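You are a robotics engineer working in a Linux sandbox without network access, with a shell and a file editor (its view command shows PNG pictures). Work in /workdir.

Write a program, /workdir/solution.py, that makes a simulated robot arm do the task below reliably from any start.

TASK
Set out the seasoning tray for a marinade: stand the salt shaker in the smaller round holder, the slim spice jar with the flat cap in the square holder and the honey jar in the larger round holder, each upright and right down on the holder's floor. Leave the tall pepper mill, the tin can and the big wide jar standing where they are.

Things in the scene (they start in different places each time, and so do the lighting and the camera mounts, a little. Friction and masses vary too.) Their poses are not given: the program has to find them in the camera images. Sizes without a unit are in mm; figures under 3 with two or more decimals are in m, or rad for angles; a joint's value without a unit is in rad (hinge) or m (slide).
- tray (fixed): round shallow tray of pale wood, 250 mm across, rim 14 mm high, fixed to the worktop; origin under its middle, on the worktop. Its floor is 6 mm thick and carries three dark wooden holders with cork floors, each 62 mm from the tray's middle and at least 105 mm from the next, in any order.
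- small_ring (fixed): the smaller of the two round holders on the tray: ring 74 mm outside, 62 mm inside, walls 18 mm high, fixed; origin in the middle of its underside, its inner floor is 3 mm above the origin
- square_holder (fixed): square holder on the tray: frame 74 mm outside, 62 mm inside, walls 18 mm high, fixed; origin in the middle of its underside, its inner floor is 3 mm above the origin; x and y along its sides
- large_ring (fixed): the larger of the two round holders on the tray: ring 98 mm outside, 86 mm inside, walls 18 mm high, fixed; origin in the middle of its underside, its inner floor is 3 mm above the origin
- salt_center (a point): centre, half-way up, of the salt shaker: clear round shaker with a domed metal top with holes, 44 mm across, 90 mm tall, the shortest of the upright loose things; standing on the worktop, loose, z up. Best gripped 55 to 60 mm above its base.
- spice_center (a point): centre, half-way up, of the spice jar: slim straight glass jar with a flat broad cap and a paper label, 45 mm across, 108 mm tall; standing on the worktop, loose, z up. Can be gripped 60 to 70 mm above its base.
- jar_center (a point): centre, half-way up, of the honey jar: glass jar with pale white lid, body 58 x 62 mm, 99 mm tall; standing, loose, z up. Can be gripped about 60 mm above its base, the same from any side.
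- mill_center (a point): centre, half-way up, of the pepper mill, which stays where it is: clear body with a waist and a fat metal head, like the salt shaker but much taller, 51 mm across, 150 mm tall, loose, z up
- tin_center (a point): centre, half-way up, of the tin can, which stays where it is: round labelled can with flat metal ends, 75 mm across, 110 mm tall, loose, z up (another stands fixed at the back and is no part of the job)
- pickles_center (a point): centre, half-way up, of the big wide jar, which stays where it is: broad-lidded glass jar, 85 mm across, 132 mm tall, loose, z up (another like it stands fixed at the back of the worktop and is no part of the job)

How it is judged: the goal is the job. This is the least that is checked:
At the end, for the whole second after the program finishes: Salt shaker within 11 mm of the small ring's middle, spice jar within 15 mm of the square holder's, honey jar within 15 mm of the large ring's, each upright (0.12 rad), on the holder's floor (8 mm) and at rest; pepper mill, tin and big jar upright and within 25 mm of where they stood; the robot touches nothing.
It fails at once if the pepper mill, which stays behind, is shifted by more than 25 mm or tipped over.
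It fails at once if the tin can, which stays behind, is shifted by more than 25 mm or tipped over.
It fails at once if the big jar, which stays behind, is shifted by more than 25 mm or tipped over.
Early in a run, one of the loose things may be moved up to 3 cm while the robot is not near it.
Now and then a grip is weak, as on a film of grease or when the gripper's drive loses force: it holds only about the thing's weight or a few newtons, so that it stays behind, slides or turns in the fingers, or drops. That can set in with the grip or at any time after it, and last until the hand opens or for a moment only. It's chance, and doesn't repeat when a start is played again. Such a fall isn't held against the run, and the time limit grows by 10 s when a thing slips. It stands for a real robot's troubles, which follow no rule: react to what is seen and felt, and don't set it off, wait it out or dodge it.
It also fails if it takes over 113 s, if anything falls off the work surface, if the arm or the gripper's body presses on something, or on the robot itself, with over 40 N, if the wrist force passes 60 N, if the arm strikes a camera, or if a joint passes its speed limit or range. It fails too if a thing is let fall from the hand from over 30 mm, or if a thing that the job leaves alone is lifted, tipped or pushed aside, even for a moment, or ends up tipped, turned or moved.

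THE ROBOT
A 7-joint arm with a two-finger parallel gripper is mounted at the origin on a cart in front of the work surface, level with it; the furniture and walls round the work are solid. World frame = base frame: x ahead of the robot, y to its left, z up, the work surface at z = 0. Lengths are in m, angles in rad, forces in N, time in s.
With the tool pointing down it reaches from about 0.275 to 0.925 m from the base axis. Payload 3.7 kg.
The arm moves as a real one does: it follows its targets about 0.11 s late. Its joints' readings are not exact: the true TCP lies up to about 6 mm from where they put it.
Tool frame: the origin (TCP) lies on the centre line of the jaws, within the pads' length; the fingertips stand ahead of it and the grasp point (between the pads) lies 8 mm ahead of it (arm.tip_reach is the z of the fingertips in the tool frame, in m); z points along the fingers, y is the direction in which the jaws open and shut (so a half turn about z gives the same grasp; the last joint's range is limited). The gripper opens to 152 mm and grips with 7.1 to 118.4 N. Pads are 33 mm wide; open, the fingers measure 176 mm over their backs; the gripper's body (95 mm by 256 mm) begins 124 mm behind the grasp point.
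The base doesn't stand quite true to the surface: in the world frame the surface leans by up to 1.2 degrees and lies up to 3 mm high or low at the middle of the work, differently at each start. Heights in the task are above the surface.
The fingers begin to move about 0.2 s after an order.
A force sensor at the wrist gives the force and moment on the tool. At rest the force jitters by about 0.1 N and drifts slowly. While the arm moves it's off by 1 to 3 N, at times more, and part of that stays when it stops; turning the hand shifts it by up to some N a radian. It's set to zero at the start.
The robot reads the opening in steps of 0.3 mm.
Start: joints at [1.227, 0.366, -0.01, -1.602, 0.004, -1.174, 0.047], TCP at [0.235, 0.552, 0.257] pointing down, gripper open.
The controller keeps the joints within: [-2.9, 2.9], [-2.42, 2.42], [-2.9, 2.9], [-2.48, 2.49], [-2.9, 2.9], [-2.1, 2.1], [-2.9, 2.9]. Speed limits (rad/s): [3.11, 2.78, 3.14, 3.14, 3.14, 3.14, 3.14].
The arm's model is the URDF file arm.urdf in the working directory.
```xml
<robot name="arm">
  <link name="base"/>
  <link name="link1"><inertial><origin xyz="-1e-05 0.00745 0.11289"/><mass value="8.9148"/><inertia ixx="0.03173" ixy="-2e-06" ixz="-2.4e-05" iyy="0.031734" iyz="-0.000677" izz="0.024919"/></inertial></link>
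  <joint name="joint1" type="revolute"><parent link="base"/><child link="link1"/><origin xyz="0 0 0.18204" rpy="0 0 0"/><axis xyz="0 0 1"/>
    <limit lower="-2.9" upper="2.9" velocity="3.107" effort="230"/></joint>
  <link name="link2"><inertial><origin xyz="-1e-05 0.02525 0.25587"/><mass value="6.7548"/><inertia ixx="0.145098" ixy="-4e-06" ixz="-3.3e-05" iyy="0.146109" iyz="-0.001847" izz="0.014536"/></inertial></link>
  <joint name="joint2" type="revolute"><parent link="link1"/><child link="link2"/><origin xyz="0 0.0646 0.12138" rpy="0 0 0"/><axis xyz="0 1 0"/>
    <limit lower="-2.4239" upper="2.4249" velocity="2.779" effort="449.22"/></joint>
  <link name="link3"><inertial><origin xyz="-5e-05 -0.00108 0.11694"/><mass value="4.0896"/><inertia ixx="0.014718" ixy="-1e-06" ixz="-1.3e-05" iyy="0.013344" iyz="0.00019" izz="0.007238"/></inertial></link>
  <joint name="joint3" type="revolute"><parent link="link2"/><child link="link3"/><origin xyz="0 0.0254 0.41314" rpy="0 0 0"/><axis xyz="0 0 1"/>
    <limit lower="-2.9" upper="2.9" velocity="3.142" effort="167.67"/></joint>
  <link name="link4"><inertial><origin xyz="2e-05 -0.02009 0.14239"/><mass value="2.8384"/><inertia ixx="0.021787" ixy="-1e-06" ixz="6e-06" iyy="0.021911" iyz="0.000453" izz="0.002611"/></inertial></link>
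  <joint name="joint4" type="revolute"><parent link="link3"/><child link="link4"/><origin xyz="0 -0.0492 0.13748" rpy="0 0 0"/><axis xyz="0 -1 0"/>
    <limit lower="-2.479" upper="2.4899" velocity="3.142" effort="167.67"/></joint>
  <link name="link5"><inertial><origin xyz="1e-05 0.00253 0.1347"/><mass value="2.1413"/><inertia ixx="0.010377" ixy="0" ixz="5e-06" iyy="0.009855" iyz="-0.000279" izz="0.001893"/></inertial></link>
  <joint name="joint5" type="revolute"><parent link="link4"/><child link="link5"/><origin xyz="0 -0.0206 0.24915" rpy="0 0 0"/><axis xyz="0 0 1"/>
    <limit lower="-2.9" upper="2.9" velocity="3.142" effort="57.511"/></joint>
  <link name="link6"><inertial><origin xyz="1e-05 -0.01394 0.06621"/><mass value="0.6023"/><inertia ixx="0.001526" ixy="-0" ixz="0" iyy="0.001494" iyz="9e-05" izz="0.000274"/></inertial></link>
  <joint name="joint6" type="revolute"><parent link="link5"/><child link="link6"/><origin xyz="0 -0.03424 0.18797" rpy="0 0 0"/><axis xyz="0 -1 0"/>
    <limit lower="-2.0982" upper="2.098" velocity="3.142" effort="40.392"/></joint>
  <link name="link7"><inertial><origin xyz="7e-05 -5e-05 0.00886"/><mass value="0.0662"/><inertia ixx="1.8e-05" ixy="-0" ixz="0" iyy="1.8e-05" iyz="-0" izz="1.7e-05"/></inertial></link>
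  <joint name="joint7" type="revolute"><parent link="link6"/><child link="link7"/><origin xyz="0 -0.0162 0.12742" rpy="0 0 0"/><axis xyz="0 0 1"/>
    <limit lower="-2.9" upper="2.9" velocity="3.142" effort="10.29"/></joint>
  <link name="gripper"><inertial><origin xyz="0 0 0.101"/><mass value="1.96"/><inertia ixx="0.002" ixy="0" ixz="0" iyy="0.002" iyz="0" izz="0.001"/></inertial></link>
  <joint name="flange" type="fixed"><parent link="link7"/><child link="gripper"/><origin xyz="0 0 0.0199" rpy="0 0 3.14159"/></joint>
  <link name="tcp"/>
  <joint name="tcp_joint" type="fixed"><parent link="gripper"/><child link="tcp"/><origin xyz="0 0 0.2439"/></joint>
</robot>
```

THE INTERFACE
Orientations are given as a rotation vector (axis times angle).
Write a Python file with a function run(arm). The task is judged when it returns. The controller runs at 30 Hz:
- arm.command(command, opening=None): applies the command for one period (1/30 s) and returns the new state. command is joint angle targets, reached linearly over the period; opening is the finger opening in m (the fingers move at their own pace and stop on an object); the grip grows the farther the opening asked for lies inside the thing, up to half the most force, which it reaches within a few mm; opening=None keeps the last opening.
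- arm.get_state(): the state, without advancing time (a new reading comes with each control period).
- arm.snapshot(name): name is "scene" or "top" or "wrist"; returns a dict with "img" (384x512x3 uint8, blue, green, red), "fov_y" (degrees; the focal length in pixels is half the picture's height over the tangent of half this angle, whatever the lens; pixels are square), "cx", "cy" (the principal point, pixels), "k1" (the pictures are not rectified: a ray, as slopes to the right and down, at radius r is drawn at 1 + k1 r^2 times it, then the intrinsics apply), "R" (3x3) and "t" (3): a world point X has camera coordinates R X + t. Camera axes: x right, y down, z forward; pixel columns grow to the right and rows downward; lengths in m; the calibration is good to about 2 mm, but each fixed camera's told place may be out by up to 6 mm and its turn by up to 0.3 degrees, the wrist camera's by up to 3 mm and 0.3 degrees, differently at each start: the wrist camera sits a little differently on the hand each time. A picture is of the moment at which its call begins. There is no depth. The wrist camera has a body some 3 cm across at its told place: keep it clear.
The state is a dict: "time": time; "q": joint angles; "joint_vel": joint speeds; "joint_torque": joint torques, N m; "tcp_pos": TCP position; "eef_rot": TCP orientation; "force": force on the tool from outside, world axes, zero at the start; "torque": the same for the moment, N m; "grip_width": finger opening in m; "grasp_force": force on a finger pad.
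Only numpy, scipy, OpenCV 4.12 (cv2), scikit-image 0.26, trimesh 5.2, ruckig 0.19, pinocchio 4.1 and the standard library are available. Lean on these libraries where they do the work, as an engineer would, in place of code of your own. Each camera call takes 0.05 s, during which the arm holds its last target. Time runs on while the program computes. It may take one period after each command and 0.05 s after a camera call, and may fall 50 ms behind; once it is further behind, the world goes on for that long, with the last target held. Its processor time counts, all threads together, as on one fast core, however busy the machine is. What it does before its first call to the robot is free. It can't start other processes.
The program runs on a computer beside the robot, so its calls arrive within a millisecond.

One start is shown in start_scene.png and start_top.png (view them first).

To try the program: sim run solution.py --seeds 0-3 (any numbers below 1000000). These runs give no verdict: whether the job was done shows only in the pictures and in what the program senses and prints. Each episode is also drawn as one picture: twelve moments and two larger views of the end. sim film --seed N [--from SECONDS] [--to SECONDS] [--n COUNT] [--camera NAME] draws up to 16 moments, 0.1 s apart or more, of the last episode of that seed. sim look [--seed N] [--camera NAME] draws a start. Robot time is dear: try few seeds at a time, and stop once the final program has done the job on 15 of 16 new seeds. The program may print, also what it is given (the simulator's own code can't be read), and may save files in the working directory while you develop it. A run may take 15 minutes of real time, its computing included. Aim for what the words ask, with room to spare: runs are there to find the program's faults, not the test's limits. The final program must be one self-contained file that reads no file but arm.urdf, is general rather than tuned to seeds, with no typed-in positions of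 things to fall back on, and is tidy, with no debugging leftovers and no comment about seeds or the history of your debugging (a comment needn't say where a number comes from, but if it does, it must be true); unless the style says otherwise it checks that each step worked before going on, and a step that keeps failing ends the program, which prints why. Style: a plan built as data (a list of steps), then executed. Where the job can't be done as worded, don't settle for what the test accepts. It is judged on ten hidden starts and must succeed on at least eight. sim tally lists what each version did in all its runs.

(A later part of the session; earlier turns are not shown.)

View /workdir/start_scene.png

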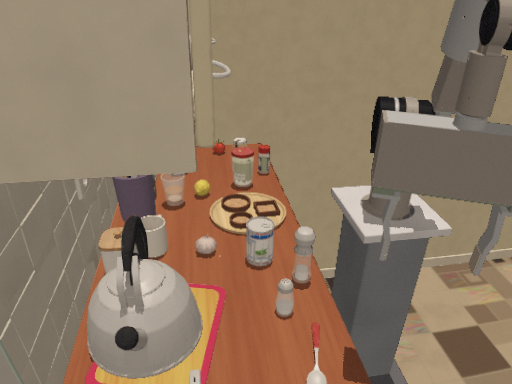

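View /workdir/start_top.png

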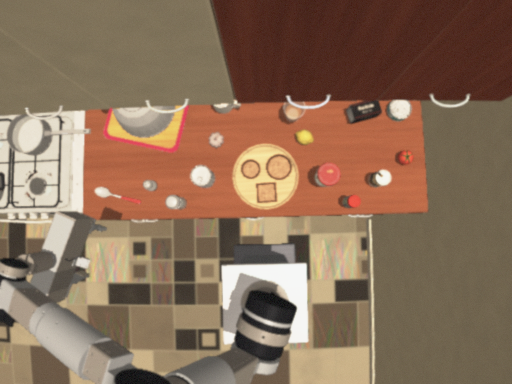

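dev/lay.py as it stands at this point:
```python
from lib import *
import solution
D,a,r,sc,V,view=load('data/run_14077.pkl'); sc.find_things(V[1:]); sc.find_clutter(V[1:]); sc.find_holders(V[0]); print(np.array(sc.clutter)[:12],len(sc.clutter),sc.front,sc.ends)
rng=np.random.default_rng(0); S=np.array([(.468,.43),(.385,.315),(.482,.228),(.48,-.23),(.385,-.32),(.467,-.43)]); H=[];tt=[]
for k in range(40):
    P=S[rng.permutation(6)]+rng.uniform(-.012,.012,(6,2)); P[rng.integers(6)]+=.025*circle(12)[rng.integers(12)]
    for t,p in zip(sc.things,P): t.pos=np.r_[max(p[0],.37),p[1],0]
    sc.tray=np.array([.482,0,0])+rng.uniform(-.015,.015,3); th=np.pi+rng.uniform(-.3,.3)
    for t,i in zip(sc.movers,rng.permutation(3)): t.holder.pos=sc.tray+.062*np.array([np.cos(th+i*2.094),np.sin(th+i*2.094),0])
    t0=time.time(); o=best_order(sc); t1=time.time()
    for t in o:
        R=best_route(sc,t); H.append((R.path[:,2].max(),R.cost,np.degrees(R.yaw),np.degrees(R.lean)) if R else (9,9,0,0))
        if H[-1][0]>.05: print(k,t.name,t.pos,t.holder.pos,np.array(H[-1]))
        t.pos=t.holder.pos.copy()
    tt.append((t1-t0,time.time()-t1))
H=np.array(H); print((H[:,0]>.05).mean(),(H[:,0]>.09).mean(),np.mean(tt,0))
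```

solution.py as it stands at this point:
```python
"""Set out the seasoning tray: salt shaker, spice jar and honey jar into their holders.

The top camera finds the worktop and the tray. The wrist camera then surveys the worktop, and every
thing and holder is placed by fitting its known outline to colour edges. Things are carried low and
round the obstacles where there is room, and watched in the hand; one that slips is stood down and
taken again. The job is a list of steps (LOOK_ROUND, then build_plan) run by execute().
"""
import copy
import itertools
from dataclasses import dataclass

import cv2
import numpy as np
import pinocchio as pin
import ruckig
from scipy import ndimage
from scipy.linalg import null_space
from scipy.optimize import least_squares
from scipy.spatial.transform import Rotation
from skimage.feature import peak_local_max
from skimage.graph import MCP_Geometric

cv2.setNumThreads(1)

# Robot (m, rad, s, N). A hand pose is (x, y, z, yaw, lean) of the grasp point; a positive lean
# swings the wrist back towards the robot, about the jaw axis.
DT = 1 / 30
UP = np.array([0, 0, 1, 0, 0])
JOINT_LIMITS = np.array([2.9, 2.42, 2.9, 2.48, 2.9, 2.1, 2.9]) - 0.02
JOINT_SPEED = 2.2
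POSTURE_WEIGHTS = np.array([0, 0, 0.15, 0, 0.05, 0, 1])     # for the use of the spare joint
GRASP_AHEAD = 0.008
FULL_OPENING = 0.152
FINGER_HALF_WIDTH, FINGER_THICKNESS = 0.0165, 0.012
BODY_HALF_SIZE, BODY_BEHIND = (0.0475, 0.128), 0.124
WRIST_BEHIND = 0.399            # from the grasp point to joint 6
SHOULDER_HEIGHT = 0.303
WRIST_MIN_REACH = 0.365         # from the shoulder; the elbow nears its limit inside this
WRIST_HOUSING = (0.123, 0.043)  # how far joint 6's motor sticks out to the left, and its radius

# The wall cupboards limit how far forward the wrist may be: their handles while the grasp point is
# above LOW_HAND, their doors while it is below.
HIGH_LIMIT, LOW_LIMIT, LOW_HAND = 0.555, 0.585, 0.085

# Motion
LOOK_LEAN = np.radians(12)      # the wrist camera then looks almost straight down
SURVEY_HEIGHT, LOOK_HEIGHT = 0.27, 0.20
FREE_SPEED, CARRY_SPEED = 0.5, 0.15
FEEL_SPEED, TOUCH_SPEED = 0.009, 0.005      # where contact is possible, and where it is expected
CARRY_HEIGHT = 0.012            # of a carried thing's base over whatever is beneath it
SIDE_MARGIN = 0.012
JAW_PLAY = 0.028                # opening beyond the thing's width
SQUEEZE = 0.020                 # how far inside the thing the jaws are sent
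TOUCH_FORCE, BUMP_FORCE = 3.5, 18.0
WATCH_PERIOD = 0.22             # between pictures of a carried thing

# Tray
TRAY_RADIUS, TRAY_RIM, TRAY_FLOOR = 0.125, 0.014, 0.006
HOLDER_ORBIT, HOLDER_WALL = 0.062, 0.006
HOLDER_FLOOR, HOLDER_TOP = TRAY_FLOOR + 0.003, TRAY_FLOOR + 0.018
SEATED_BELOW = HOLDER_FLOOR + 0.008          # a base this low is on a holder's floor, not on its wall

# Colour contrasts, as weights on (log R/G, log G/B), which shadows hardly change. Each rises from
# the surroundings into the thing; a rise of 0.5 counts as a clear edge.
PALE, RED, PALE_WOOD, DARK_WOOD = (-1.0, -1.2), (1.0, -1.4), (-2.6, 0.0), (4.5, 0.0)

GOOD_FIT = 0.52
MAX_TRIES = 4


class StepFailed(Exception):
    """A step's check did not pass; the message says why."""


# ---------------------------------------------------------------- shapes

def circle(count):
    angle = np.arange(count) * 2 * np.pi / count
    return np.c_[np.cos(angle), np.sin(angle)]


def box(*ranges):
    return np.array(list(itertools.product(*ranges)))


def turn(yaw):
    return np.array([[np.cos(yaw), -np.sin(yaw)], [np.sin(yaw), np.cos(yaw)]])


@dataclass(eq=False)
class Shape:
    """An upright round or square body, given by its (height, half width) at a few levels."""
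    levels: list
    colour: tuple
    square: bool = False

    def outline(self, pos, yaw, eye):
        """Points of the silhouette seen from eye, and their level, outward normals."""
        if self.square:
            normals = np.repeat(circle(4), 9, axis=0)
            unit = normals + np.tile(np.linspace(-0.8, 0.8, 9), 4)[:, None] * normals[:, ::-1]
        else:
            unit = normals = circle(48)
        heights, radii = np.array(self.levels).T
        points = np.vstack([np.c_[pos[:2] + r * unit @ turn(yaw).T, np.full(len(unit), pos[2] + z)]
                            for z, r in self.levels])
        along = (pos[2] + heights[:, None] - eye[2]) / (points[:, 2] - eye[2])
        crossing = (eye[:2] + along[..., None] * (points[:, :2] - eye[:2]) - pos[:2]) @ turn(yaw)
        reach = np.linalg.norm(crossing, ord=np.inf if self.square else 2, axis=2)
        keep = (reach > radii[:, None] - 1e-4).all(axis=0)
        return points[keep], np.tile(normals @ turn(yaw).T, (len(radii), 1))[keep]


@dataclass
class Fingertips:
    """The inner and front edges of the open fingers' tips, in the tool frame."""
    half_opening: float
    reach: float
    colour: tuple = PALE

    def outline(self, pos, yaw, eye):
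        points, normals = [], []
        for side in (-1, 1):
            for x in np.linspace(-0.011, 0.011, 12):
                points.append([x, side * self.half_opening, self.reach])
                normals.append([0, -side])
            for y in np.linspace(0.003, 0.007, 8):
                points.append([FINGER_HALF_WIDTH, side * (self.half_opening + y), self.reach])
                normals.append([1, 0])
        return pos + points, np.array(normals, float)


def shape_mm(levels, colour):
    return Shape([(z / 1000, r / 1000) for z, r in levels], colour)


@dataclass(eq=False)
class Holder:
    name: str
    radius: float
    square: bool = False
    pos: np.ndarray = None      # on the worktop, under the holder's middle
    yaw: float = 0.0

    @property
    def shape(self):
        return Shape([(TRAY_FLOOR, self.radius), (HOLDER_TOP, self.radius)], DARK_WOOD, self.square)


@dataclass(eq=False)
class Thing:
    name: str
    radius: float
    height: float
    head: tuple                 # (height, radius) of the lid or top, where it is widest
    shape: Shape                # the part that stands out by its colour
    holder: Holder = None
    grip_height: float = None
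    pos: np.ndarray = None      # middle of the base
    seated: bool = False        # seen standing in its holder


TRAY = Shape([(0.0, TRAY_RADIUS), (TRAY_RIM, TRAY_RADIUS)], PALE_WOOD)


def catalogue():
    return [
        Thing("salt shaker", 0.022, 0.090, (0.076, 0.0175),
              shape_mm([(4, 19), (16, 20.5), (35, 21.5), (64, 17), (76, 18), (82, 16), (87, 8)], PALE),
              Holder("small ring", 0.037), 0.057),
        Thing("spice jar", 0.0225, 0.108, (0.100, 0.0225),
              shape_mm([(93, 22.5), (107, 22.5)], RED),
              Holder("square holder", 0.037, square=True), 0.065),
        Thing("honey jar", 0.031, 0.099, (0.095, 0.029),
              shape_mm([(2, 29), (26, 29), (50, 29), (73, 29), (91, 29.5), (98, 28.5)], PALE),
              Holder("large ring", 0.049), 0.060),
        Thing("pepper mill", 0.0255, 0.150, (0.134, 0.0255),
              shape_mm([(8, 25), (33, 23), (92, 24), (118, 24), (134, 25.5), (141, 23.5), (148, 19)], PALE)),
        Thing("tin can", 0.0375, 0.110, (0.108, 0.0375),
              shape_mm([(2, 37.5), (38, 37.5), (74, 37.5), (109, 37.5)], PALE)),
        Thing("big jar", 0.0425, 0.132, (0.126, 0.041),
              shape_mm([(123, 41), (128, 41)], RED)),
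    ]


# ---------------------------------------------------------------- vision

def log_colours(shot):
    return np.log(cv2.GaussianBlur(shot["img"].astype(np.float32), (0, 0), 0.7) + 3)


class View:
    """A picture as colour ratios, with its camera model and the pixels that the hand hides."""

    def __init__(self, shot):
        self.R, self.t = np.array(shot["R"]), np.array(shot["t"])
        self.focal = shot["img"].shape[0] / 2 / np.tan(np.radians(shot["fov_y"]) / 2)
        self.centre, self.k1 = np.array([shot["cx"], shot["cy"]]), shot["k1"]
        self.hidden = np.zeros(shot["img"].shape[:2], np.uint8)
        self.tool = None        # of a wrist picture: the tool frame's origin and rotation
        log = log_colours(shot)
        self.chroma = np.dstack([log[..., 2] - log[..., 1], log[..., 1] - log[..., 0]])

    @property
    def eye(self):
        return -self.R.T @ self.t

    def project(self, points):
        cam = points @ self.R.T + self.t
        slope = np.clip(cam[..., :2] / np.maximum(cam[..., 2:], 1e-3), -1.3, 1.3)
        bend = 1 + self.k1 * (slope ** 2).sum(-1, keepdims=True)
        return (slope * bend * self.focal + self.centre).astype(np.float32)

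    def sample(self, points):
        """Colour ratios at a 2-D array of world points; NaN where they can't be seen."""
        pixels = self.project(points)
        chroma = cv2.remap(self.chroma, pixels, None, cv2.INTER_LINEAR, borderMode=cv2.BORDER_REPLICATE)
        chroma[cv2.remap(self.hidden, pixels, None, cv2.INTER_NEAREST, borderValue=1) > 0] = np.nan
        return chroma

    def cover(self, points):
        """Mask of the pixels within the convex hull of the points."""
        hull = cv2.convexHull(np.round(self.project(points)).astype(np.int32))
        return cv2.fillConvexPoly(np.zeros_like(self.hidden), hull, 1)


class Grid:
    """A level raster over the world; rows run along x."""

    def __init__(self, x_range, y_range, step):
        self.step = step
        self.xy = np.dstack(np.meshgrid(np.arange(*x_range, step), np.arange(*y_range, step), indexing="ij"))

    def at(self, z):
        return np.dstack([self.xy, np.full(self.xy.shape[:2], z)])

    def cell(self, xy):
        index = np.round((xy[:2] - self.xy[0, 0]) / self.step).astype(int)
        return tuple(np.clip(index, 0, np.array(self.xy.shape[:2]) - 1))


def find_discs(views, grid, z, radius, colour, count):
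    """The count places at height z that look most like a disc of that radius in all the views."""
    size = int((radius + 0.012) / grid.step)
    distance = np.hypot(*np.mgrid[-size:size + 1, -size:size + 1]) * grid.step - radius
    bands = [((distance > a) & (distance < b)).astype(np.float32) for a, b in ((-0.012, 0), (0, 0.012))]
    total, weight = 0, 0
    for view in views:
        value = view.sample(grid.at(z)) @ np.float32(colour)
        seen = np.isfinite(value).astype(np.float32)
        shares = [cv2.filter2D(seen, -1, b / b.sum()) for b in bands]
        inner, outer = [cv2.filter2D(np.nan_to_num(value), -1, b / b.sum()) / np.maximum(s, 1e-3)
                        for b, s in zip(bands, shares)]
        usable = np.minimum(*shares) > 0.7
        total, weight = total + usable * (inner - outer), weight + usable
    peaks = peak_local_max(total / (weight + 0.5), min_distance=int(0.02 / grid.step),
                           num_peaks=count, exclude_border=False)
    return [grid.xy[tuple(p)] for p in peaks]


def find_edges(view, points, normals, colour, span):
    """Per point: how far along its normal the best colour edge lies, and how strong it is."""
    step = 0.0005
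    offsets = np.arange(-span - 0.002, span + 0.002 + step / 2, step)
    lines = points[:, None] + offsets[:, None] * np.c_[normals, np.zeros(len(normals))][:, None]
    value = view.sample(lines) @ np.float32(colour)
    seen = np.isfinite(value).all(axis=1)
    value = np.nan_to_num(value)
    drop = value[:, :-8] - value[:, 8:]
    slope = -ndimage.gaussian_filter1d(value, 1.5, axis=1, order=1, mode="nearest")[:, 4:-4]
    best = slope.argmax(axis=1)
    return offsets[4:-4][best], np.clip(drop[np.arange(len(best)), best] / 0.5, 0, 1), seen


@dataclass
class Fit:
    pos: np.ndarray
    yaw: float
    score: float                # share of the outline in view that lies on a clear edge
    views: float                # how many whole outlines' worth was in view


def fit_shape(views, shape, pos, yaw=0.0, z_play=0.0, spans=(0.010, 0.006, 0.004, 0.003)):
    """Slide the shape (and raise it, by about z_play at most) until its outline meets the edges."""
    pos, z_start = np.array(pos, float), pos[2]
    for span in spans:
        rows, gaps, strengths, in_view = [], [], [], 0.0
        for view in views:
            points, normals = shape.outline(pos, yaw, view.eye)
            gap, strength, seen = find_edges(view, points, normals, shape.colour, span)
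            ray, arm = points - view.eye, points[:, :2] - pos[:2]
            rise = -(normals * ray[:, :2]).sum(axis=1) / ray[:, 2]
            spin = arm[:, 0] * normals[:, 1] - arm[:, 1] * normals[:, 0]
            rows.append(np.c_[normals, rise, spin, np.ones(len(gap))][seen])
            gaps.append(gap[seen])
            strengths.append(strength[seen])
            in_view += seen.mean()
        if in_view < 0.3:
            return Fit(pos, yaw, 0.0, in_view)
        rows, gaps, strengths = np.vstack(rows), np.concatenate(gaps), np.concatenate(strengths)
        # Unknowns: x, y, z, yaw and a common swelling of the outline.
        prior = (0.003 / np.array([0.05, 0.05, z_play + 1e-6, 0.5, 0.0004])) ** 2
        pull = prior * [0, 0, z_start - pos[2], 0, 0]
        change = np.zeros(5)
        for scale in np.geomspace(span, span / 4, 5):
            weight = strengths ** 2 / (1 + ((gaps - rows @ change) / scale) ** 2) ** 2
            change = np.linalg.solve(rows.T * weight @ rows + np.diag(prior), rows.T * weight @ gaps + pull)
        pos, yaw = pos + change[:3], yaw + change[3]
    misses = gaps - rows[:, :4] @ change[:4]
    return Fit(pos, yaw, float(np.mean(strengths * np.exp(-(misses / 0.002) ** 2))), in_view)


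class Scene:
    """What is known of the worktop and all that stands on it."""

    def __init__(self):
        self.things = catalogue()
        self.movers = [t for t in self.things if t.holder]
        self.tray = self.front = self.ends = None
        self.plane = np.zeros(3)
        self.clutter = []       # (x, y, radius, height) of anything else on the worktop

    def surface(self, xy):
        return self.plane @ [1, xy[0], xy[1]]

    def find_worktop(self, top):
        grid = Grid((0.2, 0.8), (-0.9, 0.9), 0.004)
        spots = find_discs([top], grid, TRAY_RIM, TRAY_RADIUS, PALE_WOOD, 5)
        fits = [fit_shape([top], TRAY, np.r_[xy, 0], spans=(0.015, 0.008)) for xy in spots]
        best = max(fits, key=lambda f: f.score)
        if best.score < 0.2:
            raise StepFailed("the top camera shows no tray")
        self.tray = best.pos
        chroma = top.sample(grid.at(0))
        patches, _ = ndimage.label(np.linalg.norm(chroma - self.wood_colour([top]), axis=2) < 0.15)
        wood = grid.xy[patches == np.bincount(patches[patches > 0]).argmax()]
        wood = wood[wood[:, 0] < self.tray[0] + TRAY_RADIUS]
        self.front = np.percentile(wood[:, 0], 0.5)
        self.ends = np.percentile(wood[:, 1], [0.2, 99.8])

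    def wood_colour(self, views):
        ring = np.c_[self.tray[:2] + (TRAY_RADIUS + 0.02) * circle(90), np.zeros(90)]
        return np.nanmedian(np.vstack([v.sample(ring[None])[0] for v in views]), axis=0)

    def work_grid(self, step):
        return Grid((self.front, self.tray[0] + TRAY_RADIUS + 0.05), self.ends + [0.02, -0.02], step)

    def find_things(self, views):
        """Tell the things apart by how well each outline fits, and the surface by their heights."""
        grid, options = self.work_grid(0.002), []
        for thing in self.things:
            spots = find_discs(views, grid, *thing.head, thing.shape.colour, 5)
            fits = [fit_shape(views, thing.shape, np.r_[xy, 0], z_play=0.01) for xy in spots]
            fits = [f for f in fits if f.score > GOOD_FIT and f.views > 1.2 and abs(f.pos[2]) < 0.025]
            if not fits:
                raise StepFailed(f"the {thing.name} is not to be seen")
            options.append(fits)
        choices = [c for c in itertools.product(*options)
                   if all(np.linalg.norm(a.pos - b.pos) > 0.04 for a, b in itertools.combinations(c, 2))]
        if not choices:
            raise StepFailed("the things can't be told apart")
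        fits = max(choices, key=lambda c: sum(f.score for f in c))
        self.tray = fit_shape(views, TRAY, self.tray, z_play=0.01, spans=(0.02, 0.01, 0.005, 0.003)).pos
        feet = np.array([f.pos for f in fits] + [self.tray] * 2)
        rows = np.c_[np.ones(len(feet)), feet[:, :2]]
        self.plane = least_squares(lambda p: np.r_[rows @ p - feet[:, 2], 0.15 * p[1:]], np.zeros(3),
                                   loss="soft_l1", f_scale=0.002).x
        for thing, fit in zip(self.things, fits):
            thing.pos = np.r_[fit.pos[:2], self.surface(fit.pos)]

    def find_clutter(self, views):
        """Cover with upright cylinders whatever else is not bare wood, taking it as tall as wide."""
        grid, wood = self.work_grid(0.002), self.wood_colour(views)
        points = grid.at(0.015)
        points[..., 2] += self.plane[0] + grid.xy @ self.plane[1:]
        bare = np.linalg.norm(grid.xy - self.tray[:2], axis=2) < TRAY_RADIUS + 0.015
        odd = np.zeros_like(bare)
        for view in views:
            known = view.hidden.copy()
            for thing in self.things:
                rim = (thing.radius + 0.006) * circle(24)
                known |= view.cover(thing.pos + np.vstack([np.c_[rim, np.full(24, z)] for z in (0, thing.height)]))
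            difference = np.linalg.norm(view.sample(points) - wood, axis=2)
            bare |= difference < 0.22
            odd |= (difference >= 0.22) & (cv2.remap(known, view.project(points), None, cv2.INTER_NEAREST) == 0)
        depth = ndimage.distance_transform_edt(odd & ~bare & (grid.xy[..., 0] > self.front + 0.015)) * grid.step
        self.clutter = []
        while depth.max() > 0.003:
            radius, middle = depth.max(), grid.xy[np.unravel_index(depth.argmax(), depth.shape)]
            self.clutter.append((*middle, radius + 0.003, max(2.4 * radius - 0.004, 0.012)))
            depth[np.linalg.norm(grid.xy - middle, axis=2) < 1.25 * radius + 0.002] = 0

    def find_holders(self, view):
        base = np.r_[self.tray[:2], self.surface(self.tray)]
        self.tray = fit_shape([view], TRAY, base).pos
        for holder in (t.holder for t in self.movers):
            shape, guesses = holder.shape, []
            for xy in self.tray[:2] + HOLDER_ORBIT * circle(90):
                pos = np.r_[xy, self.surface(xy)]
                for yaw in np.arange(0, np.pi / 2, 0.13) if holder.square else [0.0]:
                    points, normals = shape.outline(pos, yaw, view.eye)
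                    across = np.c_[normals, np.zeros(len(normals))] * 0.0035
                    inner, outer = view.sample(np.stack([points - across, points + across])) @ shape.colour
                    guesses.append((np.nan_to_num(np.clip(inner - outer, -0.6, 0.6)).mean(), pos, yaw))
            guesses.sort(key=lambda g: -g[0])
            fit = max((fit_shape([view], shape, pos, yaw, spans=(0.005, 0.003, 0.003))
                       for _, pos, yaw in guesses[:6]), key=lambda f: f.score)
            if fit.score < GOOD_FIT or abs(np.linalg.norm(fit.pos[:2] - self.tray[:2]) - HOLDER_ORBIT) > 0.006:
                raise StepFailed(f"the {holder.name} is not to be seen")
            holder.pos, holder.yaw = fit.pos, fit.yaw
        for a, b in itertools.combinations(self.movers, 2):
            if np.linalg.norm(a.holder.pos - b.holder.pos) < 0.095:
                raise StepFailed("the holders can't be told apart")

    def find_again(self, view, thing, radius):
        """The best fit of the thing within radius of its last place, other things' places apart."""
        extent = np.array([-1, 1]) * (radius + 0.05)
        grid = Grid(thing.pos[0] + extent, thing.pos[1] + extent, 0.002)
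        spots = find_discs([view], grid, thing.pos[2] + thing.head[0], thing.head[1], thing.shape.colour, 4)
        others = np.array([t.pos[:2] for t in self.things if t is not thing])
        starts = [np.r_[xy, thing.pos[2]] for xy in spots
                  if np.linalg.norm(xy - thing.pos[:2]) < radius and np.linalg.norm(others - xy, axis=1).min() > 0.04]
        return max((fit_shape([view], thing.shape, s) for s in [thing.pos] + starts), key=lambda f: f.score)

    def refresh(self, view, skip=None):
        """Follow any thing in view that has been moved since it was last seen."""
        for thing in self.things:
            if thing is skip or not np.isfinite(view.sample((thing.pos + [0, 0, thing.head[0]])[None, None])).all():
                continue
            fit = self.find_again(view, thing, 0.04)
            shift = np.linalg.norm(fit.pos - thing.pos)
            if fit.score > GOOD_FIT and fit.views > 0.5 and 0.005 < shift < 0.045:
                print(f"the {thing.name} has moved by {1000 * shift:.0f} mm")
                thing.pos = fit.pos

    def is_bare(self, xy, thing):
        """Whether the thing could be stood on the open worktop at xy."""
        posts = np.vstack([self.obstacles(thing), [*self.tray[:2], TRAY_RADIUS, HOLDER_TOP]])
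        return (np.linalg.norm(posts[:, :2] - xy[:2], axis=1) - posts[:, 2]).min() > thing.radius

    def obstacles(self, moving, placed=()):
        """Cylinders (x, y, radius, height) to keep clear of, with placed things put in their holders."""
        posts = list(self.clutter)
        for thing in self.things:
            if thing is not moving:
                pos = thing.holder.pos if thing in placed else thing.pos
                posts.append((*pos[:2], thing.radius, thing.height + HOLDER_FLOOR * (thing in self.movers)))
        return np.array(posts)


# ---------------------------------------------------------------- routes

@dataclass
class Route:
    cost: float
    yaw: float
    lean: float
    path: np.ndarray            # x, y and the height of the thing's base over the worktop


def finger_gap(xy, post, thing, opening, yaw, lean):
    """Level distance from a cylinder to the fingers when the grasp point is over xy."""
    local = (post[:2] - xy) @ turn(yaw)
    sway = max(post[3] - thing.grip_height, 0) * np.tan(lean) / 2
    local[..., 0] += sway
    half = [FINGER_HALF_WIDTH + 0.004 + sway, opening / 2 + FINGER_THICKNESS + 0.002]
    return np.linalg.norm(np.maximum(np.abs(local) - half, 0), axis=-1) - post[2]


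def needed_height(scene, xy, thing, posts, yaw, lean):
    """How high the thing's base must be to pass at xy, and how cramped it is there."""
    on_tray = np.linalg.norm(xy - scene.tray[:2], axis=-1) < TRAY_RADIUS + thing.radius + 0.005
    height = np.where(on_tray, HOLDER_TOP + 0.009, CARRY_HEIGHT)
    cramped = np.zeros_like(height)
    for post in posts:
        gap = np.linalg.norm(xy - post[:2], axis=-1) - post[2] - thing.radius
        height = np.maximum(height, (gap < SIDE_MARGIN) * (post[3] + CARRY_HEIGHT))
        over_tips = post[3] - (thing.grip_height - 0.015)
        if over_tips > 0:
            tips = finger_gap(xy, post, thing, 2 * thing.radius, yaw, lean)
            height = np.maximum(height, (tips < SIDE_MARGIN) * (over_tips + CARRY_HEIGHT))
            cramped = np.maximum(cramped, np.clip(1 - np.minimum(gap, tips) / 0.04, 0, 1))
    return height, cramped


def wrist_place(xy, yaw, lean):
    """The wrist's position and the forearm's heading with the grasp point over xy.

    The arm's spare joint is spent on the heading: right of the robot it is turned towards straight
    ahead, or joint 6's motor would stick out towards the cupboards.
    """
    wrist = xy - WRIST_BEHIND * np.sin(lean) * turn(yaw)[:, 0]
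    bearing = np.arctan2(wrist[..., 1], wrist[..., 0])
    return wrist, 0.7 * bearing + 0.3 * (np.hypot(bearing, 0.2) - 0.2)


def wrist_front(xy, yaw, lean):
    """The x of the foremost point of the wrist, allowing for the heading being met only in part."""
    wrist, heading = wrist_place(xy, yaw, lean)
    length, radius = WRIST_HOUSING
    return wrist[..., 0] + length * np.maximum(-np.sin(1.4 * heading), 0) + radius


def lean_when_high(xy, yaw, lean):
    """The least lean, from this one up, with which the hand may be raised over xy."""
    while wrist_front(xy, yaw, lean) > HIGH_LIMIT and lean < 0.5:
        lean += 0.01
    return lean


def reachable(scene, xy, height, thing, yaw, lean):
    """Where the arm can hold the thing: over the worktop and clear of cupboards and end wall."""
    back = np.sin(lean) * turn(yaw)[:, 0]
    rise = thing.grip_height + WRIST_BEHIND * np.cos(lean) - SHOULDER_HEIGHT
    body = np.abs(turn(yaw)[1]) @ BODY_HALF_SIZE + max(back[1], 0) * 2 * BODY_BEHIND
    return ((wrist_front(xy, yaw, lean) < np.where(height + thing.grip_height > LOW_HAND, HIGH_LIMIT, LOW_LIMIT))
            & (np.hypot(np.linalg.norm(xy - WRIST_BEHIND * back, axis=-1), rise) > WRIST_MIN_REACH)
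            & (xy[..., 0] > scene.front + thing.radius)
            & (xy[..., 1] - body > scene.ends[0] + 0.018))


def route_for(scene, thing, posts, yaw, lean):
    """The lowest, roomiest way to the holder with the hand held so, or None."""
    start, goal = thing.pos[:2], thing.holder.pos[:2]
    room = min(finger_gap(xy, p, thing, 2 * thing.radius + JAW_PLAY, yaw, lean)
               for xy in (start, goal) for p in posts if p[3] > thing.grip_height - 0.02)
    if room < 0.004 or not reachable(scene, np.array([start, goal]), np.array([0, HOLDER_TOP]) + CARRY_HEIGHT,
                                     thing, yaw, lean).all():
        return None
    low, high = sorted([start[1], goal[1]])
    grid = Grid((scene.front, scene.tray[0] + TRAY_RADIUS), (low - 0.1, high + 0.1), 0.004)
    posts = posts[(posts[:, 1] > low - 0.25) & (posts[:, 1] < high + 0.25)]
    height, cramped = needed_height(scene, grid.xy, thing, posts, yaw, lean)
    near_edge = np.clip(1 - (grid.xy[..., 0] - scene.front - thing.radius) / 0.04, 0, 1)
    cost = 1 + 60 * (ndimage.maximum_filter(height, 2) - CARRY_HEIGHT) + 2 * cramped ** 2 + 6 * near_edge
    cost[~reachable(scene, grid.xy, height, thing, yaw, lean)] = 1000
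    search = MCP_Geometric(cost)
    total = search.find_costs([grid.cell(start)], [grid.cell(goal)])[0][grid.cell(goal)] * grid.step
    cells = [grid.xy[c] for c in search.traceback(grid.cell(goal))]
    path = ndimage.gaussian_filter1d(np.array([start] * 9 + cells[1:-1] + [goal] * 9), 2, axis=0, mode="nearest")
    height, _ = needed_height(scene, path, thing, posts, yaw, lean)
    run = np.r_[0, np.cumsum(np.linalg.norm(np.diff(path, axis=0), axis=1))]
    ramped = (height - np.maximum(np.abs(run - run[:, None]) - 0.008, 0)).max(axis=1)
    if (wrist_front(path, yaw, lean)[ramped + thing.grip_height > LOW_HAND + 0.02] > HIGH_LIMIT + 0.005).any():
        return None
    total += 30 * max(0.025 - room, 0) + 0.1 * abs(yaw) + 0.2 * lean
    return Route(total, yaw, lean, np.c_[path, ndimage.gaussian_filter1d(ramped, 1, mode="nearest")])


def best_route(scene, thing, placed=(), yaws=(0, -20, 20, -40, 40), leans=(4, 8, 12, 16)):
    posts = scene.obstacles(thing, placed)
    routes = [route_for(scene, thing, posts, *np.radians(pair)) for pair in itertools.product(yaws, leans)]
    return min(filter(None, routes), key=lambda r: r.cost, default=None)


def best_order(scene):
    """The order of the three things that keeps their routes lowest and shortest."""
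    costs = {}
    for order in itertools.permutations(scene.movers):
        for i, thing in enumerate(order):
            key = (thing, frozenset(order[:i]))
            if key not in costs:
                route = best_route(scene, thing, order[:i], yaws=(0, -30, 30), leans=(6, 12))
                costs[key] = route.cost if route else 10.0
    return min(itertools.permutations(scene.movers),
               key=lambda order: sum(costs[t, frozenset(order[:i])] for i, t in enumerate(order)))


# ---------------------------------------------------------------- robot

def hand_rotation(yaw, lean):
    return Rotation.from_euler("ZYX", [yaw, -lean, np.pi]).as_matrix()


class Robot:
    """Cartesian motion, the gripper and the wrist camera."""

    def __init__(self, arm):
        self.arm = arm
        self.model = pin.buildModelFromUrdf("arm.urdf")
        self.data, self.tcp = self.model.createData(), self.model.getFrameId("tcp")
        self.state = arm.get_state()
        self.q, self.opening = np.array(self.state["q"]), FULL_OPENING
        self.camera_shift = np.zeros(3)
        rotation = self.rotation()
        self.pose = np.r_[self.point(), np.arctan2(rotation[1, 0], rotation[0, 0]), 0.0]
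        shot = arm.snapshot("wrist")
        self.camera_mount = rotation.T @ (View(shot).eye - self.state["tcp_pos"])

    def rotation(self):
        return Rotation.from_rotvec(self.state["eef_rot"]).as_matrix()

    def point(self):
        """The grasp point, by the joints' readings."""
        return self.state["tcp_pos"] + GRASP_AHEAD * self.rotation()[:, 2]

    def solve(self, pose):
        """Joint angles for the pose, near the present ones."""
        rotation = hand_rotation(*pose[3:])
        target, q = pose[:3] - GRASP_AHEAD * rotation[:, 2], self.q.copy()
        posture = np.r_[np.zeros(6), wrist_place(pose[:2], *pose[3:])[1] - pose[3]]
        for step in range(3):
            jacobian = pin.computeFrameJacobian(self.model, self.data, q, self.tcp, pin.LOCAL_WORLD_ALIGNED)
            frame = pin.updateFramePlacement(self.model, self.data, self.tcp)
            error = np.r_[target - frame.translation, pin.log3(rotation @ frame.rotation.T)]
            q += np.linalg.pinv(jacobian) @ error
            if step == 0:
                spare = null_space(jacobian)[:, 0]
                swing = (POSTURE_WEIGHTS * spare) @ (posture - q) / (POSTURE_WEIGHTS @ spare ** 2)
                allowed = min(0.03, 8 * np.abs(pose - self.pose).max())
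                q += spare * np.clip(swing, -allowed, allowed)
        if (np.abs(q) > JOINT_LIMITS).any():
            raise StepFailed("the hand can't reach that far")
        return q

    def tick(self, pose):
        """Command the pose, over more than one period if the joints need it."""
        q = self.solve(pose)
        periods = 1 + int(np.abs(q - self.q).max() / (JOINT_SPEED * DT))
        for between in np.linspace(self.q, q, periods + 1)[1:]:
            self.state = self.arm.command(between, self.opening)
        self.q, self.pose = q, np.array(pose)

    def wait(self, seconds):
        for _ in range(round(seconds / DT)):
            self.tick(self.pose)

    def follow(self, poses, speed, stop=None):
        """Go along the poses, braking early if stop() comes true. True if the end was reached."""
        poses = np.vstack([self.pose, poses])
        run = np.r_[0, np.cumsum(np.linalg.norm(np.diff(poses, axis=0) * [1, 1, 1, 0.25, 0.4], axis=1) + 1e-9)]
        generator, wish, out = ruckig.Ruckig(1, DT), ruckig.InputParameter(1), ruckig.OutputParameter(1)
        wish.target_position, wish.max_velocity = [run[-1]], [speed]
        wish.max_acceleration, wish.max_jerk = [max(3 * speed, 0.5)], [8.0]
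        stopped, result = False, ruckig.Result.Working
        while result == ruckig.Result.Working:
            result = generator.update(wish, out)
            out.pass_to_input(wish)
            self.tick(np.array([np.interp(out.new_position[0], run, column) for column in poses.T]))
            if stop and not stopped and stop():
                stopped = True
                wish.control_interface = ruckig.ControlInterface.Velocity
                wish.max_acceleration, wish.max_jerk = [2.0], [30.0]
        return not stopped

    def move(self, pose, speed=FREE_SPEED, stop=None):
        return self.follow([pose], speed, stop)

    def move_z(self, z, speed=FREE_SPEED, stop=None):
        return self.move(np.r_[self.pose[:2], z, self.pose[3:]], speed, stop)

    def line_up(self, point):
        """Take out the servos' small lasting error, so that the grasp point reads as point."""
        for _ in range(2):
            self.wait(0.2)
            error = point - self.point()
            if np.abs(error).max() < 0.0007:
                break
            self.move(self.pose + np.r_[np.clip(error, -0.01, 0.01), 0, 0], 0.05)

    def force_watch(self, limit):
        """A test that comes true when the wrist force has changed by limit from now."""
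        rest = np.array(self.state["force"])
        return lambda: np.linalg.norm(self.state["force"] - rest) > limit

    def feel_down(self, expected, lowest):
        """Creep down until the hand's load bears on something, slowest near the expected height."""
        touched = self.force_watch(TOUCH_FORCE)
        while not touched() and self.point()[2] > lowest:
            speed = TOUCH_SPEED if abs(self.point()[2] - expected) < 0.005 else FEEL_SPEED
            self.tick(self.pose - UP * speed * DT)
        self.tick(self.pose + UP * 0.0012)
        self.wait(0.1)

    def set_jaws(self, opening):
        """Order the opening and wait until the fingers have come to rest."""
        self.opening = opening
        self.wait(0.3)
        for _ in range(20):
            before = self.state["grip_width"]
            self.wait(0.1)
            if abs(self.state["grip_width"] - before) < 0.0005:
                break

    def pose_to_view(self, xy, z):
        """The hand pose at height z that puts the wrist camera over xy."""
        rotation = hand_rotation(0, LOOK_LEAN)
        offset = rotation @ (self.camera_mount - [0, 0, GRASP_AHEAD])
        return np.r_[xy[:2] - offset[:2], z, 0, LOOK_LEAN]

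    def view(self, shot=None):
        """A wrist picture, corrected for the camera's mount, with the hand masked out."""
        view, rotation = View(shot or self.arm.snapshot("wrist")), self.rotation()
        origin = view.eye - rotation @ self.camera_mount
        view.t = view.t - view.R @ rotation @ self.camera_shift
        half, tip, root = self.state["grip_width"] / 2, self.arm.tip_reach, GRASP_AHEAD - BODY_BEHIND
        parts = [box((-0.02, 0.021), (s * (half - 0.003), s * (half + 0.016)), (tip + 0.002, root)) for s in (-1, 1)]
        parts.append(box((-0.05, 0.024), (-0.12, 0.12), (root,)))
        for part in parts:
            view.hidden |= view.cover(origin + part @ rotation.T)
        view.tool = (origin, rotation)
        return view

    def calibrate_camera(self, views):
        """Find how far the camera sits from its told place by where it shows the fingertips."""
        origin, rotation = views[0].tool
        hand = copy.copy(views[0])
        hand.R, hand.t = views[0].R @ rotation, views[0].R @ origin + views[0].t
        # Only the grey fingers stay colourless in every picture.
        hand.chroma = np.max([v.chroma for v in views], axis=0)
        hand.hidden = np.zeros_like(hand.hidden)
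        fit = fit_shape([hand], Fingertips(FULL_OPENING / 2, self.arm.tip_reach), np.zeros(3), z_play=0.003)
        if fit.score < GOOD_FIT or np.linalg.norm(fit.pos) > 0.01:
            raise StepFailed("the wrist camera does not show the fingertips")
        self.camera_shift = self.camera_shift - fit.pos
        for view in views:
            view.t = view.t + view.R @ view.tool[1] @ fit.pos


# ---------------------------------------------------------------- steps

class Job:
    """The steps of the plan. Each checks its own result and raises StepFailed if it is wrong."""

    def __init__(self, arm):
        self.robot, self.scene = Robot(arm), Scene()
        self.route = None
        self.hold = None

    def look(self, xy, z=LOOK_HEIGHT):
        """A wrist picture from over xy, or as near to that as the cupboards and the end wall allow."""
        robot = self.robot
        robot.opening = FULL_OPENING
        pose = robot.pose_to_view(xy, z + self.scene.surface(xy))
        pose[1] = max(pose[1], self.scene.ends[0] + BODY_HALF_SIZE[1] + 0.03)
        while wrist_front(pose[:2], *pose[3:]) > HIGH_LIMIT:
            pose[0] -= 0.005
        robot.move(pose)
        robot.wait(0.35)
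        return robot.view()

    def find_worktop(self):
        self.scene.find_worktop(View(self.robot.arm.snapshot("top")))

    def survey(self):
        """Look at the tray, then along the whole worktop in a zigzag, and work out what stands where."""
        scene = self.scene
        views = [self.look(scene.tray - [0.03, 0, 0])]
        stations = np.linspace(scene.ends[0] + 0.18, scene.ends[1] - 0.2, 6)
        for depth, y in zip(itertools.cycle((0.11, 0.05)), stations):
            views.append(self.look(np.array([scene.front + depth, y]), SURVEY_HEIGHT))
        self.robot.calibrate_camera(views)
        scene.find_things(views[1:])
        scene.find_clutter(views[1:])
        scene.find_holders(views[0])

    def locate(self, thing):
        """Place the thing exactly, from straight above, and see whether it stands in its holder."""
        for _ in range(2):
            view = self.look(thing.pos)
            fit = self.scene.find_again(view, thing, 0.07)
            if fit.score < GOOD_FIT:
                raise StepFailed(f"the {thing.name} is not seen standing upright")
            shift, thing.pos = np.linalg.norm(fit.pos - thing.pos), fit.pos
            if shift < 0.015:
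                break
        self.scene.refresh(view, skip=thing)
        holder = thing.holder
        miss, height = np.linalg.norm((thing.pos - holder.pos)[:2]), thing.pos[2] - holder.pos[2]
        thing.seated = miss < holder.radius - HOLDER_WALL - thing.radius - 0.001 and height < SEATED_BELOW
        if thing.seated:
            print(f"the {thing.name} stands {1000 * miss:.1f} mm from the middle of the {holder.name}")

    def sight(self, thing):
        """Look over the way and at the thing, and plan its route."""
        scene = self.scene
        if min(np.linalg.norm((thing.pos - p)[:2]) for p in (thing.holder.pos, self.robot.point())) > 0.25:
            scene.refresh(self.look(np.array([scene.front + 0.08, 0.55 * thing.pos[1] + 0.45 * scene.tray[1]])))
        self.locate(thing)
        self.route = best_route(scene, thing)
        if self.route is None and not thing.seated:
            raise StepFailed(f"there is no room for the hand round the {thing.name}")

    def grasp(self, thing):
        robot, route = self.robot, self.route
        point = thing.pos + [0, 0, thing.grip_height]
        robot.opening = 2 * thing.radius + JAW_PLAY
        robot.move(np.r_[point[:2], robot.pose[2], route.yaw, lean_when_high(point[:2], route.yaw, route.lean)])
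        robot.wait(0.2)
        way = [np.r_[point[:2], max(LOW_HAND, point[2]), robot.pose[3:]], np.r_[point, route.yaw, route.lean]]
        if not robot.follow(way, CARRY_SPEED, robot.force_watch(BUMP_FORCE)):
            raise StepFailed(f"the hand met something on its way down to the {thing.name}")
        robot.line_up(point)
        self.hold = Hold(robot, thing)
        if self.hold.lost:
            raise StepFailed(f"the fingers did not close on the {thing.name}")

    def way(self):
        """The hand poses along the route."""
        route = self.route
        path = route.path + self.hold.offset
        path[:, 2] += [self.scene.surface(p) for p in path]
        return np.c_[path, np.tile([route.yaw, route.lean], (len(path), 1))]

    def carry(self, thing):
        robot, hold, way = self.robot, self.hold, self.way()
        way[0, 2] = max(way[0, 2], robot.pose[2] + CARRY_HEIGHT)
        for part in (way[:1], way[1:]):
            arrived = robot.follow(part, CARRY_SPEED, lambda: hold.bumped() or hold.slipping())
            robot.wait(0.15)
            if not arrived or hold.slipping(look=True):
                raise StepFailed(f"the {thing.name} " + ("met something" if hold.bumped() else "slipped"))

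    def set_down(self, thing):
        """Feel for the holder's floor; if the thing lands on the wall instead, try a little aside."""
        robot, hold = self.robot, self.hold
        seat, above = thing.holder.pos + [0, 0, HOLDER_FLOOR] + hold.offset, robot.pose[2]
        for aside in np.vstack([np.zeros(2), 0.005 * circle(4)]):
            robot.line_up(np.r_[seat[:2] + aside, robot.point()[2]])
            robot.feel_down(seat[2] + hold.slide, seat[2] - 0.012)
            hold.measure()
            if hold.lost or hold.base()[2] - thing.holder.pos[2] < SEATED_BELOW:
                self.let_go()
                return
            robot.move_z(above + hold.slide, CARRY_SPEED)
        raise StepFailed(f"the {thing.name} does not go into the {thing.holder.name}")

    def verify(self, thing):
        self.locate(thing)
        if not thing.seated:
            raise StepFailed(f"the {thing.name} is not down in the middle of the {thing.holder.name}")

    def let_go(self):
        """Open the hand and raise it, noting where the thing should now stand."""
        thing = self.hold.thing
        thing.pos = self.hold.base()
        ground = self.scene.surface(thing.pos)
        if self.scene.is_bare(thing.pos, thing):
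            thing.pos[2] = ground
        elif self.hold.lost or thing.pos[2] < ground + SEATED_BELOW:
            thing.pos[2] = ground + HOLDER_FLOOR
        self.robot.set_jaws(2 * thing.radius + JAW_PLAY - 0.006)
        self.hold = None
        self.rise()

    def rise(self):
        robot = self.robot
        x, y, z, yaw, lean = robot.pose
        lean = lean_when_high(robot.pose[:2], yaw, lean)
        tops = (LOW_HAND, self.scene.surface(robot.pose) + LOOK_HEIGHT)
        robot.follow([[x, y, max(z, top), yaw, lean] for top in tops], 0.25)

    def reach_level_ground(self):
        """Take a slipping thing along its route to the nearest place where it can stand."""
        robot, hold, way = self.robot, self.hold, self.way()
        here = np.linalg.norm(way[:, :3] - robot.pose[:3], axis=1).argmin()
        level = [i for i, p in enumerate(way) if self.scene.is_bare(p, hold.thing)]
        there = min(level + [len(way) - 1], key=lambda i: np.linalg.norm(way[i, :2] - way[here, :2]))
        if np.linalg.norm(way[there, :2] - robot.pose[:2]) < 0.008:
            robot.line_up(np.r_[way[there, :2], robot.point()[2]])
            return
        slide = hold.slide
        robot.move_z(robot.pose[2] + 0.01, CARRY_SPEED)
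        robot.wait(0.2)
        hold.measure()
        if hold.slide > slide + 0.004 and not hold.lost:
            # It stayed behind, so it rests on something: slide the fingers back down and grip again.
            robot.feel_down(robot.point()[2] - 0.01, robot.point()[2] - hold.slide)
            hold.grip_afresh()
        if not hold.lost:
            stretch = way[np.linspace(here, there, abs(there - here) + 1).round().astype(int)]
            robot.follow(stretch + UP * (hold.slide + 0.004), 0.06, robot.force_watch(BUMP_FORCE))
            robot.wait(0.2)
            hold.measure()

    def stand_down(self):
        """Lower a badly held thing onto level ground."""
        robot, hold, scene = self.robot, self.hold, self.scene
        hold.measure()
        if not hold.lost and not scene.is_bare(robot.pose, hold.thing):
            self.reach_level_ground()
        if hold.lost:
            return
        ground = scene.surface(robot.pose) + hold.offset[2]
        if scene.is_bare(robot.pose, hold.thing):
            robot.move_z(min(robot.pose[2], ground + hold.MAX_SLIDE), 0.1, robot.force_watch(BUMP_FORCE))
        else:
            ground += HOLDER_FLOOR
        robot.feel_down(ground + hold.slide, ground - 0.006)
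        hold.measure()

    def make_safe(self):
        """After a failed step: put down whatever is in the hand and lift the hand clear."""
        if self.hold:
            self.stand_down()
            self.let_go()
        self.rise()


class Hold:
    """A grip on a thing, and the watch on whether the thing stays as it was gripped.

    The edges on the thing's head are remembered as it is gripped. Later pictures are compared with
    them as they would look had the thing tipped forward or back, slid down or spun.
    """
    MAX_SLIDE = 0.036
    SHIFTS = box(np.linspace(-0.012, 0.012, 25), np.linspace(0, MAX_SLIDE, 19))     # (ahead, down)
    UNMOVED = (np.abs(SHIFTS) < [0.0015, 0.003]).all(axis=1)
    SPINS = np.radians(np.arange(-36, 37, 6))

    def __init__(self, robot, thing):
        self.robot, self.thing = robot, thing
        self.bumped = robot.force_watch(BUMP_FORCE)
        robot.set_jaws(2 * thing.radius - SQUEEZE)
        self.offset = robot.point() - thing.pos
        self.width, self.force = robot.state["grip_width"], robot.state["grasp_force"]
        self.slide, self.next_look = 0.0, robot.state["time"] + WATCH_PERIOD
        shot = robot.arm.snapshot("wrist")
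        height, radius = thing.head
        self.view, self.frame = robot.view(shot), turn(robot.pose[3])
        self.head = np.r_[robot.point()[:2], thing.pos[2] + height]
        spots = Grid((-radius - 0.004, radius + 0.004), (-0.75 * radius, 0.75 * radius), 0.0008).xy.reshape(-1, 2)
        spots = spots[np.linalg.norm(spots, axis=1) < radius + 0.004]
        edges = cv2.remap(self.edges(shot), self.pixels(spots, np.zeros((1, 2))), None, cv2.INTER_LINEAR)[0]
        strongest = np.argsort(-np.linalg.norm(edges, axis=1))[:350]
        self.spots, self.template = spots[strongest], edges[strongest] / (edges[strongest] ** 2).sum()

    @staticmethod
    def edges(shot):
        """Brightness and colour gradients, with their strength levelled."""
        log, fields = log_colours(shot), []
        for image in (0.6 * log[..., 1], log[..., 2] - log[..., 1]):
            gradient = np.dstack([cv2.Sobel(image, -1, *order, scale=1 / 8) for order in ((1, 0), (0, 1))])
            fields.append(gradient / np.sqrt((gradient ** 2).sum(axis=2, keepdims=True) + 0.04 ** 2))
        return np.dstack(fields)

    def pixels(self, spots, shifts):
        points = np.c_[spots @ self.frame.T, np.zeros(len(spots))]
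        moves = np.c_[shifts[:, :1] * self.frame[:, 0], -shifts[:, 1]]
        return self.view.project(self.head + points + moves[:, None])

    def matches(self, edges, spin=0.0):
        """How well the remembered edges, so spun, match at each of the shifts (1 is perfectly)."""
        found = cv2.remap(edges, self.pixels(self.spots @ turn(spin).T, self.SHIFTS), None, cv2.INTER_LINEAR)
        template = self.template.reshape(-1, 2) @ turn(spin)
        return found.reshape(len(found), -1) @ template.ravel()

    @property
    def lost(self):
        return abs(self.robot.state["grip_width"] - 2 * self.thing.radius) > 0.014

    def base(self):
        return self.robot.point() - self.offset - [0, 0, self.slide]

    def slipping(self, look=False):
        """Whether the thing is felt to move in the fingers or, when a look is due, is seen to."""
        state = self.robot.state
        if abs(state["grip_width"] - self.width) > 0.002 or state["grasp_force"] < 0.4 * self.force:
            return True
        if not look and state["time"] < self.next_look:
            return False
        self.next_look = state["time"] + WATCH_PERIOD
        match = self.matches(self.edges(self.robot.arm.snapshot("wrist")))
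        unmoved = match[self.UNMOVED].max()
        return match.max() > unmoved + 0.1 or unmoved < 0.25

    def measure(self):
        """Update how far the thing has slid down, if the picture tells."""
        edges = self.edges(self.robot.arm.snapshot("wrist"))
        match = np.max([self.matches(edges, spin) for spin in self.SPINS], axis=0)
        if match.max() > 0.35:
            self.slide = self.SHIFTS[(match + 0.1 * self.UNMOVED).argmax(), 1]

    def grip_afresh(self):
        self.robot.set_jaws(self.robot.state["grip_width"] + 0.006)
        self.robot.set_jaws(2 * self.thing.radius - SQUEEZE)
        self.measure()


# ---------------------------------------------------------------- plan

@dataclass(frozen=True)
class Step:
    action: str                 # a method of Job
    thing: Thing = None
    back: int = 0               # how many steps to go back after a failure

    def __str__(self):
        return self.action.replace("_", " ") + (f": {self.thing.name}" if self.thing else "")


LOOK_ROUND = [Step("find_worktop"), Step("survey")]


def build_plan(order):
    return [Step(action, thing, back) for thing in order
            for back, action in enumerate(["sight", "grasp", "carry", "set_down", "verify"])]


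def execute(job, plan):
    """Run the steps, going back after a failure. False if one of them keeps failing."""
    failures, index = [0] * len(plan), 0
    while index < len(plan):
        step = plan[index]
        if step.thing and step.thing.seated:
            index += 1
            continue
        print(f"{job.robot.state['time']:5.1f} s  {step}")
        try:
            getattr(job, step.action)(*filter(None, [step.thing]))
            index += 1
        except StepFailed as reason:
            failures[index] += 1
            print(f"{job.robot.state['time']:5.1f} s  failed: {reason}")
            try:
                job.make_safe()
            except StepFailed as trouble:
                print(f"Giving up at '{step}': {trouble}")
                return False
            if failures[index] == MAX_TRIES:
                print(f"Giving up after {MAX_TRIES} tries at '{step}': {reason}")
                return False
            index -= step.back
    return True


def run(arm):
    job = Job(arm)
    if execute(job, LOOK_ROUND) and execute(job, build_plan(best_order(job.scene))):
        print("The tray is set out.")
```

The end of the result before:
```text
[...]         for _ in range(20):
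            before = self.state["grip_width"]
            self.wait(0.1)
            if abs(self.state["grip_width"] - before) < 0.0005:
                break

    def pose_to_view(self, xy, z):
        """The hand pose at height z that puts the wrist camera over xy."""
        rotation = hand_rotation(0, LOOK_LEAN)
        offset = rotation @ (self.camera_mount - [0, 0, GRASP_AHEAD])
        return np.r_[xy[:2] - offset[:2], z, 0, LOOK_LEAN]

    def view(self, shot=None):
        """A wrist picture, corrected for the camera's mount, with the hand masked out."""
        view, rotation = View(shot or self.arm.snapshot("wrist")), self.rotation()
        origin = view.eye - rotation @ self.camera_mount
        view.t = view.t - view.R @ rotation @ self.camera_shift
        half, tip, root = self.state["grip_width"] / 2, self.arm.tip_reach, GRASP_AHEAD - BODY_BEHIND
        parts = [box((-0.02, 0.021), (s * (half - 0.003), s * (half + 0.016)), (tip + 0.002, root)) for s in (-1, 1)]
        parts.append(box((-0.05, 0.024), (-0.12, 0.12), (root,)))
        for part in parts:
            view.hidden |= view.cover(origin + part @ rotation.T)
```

```bash
cd /workdir; python3 - <<'E'
exec(open('dev/ed.py').read())
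rep("""            & (xy[..., 0] > scene.front + thing.radius)
""","")
rep("over the worktop and clear of cupboards and end wall.","within the elbow's range and clear of cupboards and end wall.")
rep("""    cost[~reachable(scene, grid.xy, height, thing, yaw, lean)] = 1000
""","""    cost[~reachable(scene, grid.xy, height, thing, yaw, lean)] = np.inf
""")
rep("""    cells = [grid.xy[c]""","""    if not np.isfinite(total):
        return None
    cells = [grid.xy[c]""")
rep("""    if room < 0.004 or not reachable(scene, np.array([start, goal]), np.array([0, HOLDER_TOP]) + CARRY_HEIGHT,
                                     thing, yaw, lean).all():
""","""    if room < 0.004 or not reachable(scene, start, CARRY_HEIGHT, thing, yaw, lean):
""")
rep("taking it as tall as wide","taking it about as tall as wide")
save()
E
python3 dev/lay.py | tail -6; sim run solution.py --seeds 100-107 | grep -Ev "s  (find|grasp|verify|carry|set down|survey|sight)|printed"
```

```text
3 salt shaker [ 0.4598 -0.4194  0.    ] [ 0.5109  0.0619 -0.0001] [ 0.0658  1.6077  0.     16.    ]
13 salt shaker [0.4794 0.4301 0.    ] [ 0.5095  0.0531 -0.0023] [ 0.0664  1.4049  0.     12.    ]
19 salt shaker [ 0.4691 -0.419   0.    ] [0.5202 0.0444 0.0023] [ 0.0658  1.5582  0.     16.    ]
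25 salt shaker [ 0.4673 -0.4373  0.    ] [ 0.4192  0.0071 -0.0058] [0.122  1.5484 0.     4.    ]
34 salt shaker [ 0.4755 -0.4388  0.    ] [0.5167 0.0493 0.002 ] [0.122 1.603 0.    8.   ]
0.041666666666666664 0.016666666666666666 [0.6733 0.5597]
seed 100: ran (66.19 s, 3.56 s of it while the program computed)
  peaks (forces smoothed over 0.04 s; joint_speed as a share of its limit): {'wrist_N': 16.6, 'joint_speed': 0.64}
    the honey jar stands 1.8 mm from the middle of the large ring
    the salt shaker stands 0.2 mm from the middle of the small ring
    the spice jar stands 0.1 mm from the middle of the square holder
    The tray is set out.
seed 101: ran (63.43 s, 3.56 s of it while the program computed)
  peaks (forces smoothed over 0.04 s; joint_speed as a share of its limit): {'wrist_N': 16.43, 'joint_speed': 0.63}
    the spice jar stands 2.9 mm from the middle of the square holder
    the honey jar stands 0.7 mm from the middle of the large ring
    the salt shaker stands 0.7 mm from the middle of the small ring
    The tray is set out.
seed 102: ran (78.51 s, 3.51 s of it while the program computed)
  peaks (forces smoothed over 0.04 s; joint_speed as a share of its limit): {'wrist_N': 34.21, 'joint_speed': 0.64}
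    the spice jar stands 0.7 mm from the middle of the square holder
     36.4 s  failed: the salt shaker slipped
    the salt shaker stands 1.0 mm from the middle of the small ring
     60.6 s  failed: the honey jar slipped
    the honey jar stands 0.6 mm from the middle of the large ring
    The tray is set out.
seed 103: ran (77.68 s, 3.8 s of it while the program computed)
  peaks (forces smoothed over 0.04 s; joint_speed as a share of its limit): {'wrist_N': 14.74, 'joint_speed': 0.57}
    the honey jar stands 0.5 mm from the middle of the large ring
    the salt shaker stands 0.5 mm from the middle of the small ring
     54.3 s  failed: the spice jar slipped
    the spice jar stands 0.8 mm from the middle of the square holder
    The tray is set out.
seed 104: ran (74.42 s, 4.08 s of it while the program computed)
  peaks (forces smoothed over 0.04 s; joint_speed as a share of its limit): {'wrist_N': 14.52, 'joint_speed': 0.51}
    the salt shaker stands 1.3 mm from the middle of the small ring
    the spice jar stands 0.8 mm from the middle of the square holder
     54.8 s  failed: the honey jar slipped
    the honey jar stands 0.5 mm from the middle of the large ring
    The tray is set out.
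seed 105: ran (63.05 s, 3.42 s of it while the program computed)
  peaks (forces smoothed over 0.04 s; joint_speed as a share of its limit): {'wrist_N': 16.8, 'joint_speed': 0.52}
    the honey jar stands 0.5 mm from the middle of the large ring
    the salt shaker stands 0.2 mm from the middle of the small ring
    the spice jar stands 0.8 mm from the middle of the square holder
    The tray is set out.
seed 106: ran (66.11 s, 3.77 s of it while the program computed)
  peaks (forces smoothed over 0.04 s; joint_speed as a share of its limit): {'wrist_N': 14.26, 'joint_speed': 0.54}
    the salt shaker stands 0.5 mm from the middle of the small ring
    the spice jar stands 1.5 mm from the middle of the square holder
    the honey jar stands 0.4 mm from the middle of the large ring
    The tray is set out.
seed 107: ran (63.87 s, 3.63 s of it while the program computed)
  peaks (forces smoothed over 0.04 s; joint_speed as a share of its limit): {'wrist_N': 13.48, 'joint_speed': 0.63}
    the salt shaker stands 1.3 mm from the middle of the small ring
    the spice jar stands 0.2 mm from the middle of the square holder
    the honey jar stands 0.4 mm from the middle of the large ring
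    The tray is set out.
seed 100 drawn, picture: /workdir/pics/film_28_100.png
seed 101 drawn, picture: /workdir/pics/film_28_101.png
seed 102 drawn, picture: /workdir/pics/film_28_102.png
seed 103 drawn, picture: /workdir/pics/film_28_103.png
seed 104 drawn, picture: /workdir/pics/film_28_104.png
seed 105 drawn, picture: /workdir/pics/film_28_105.png
seed 106 drawn, picture: /workdir/pics/film_28_106.png
seed 107 drawn, picture: /workdir/pics/film_28_107.png
8 run
```

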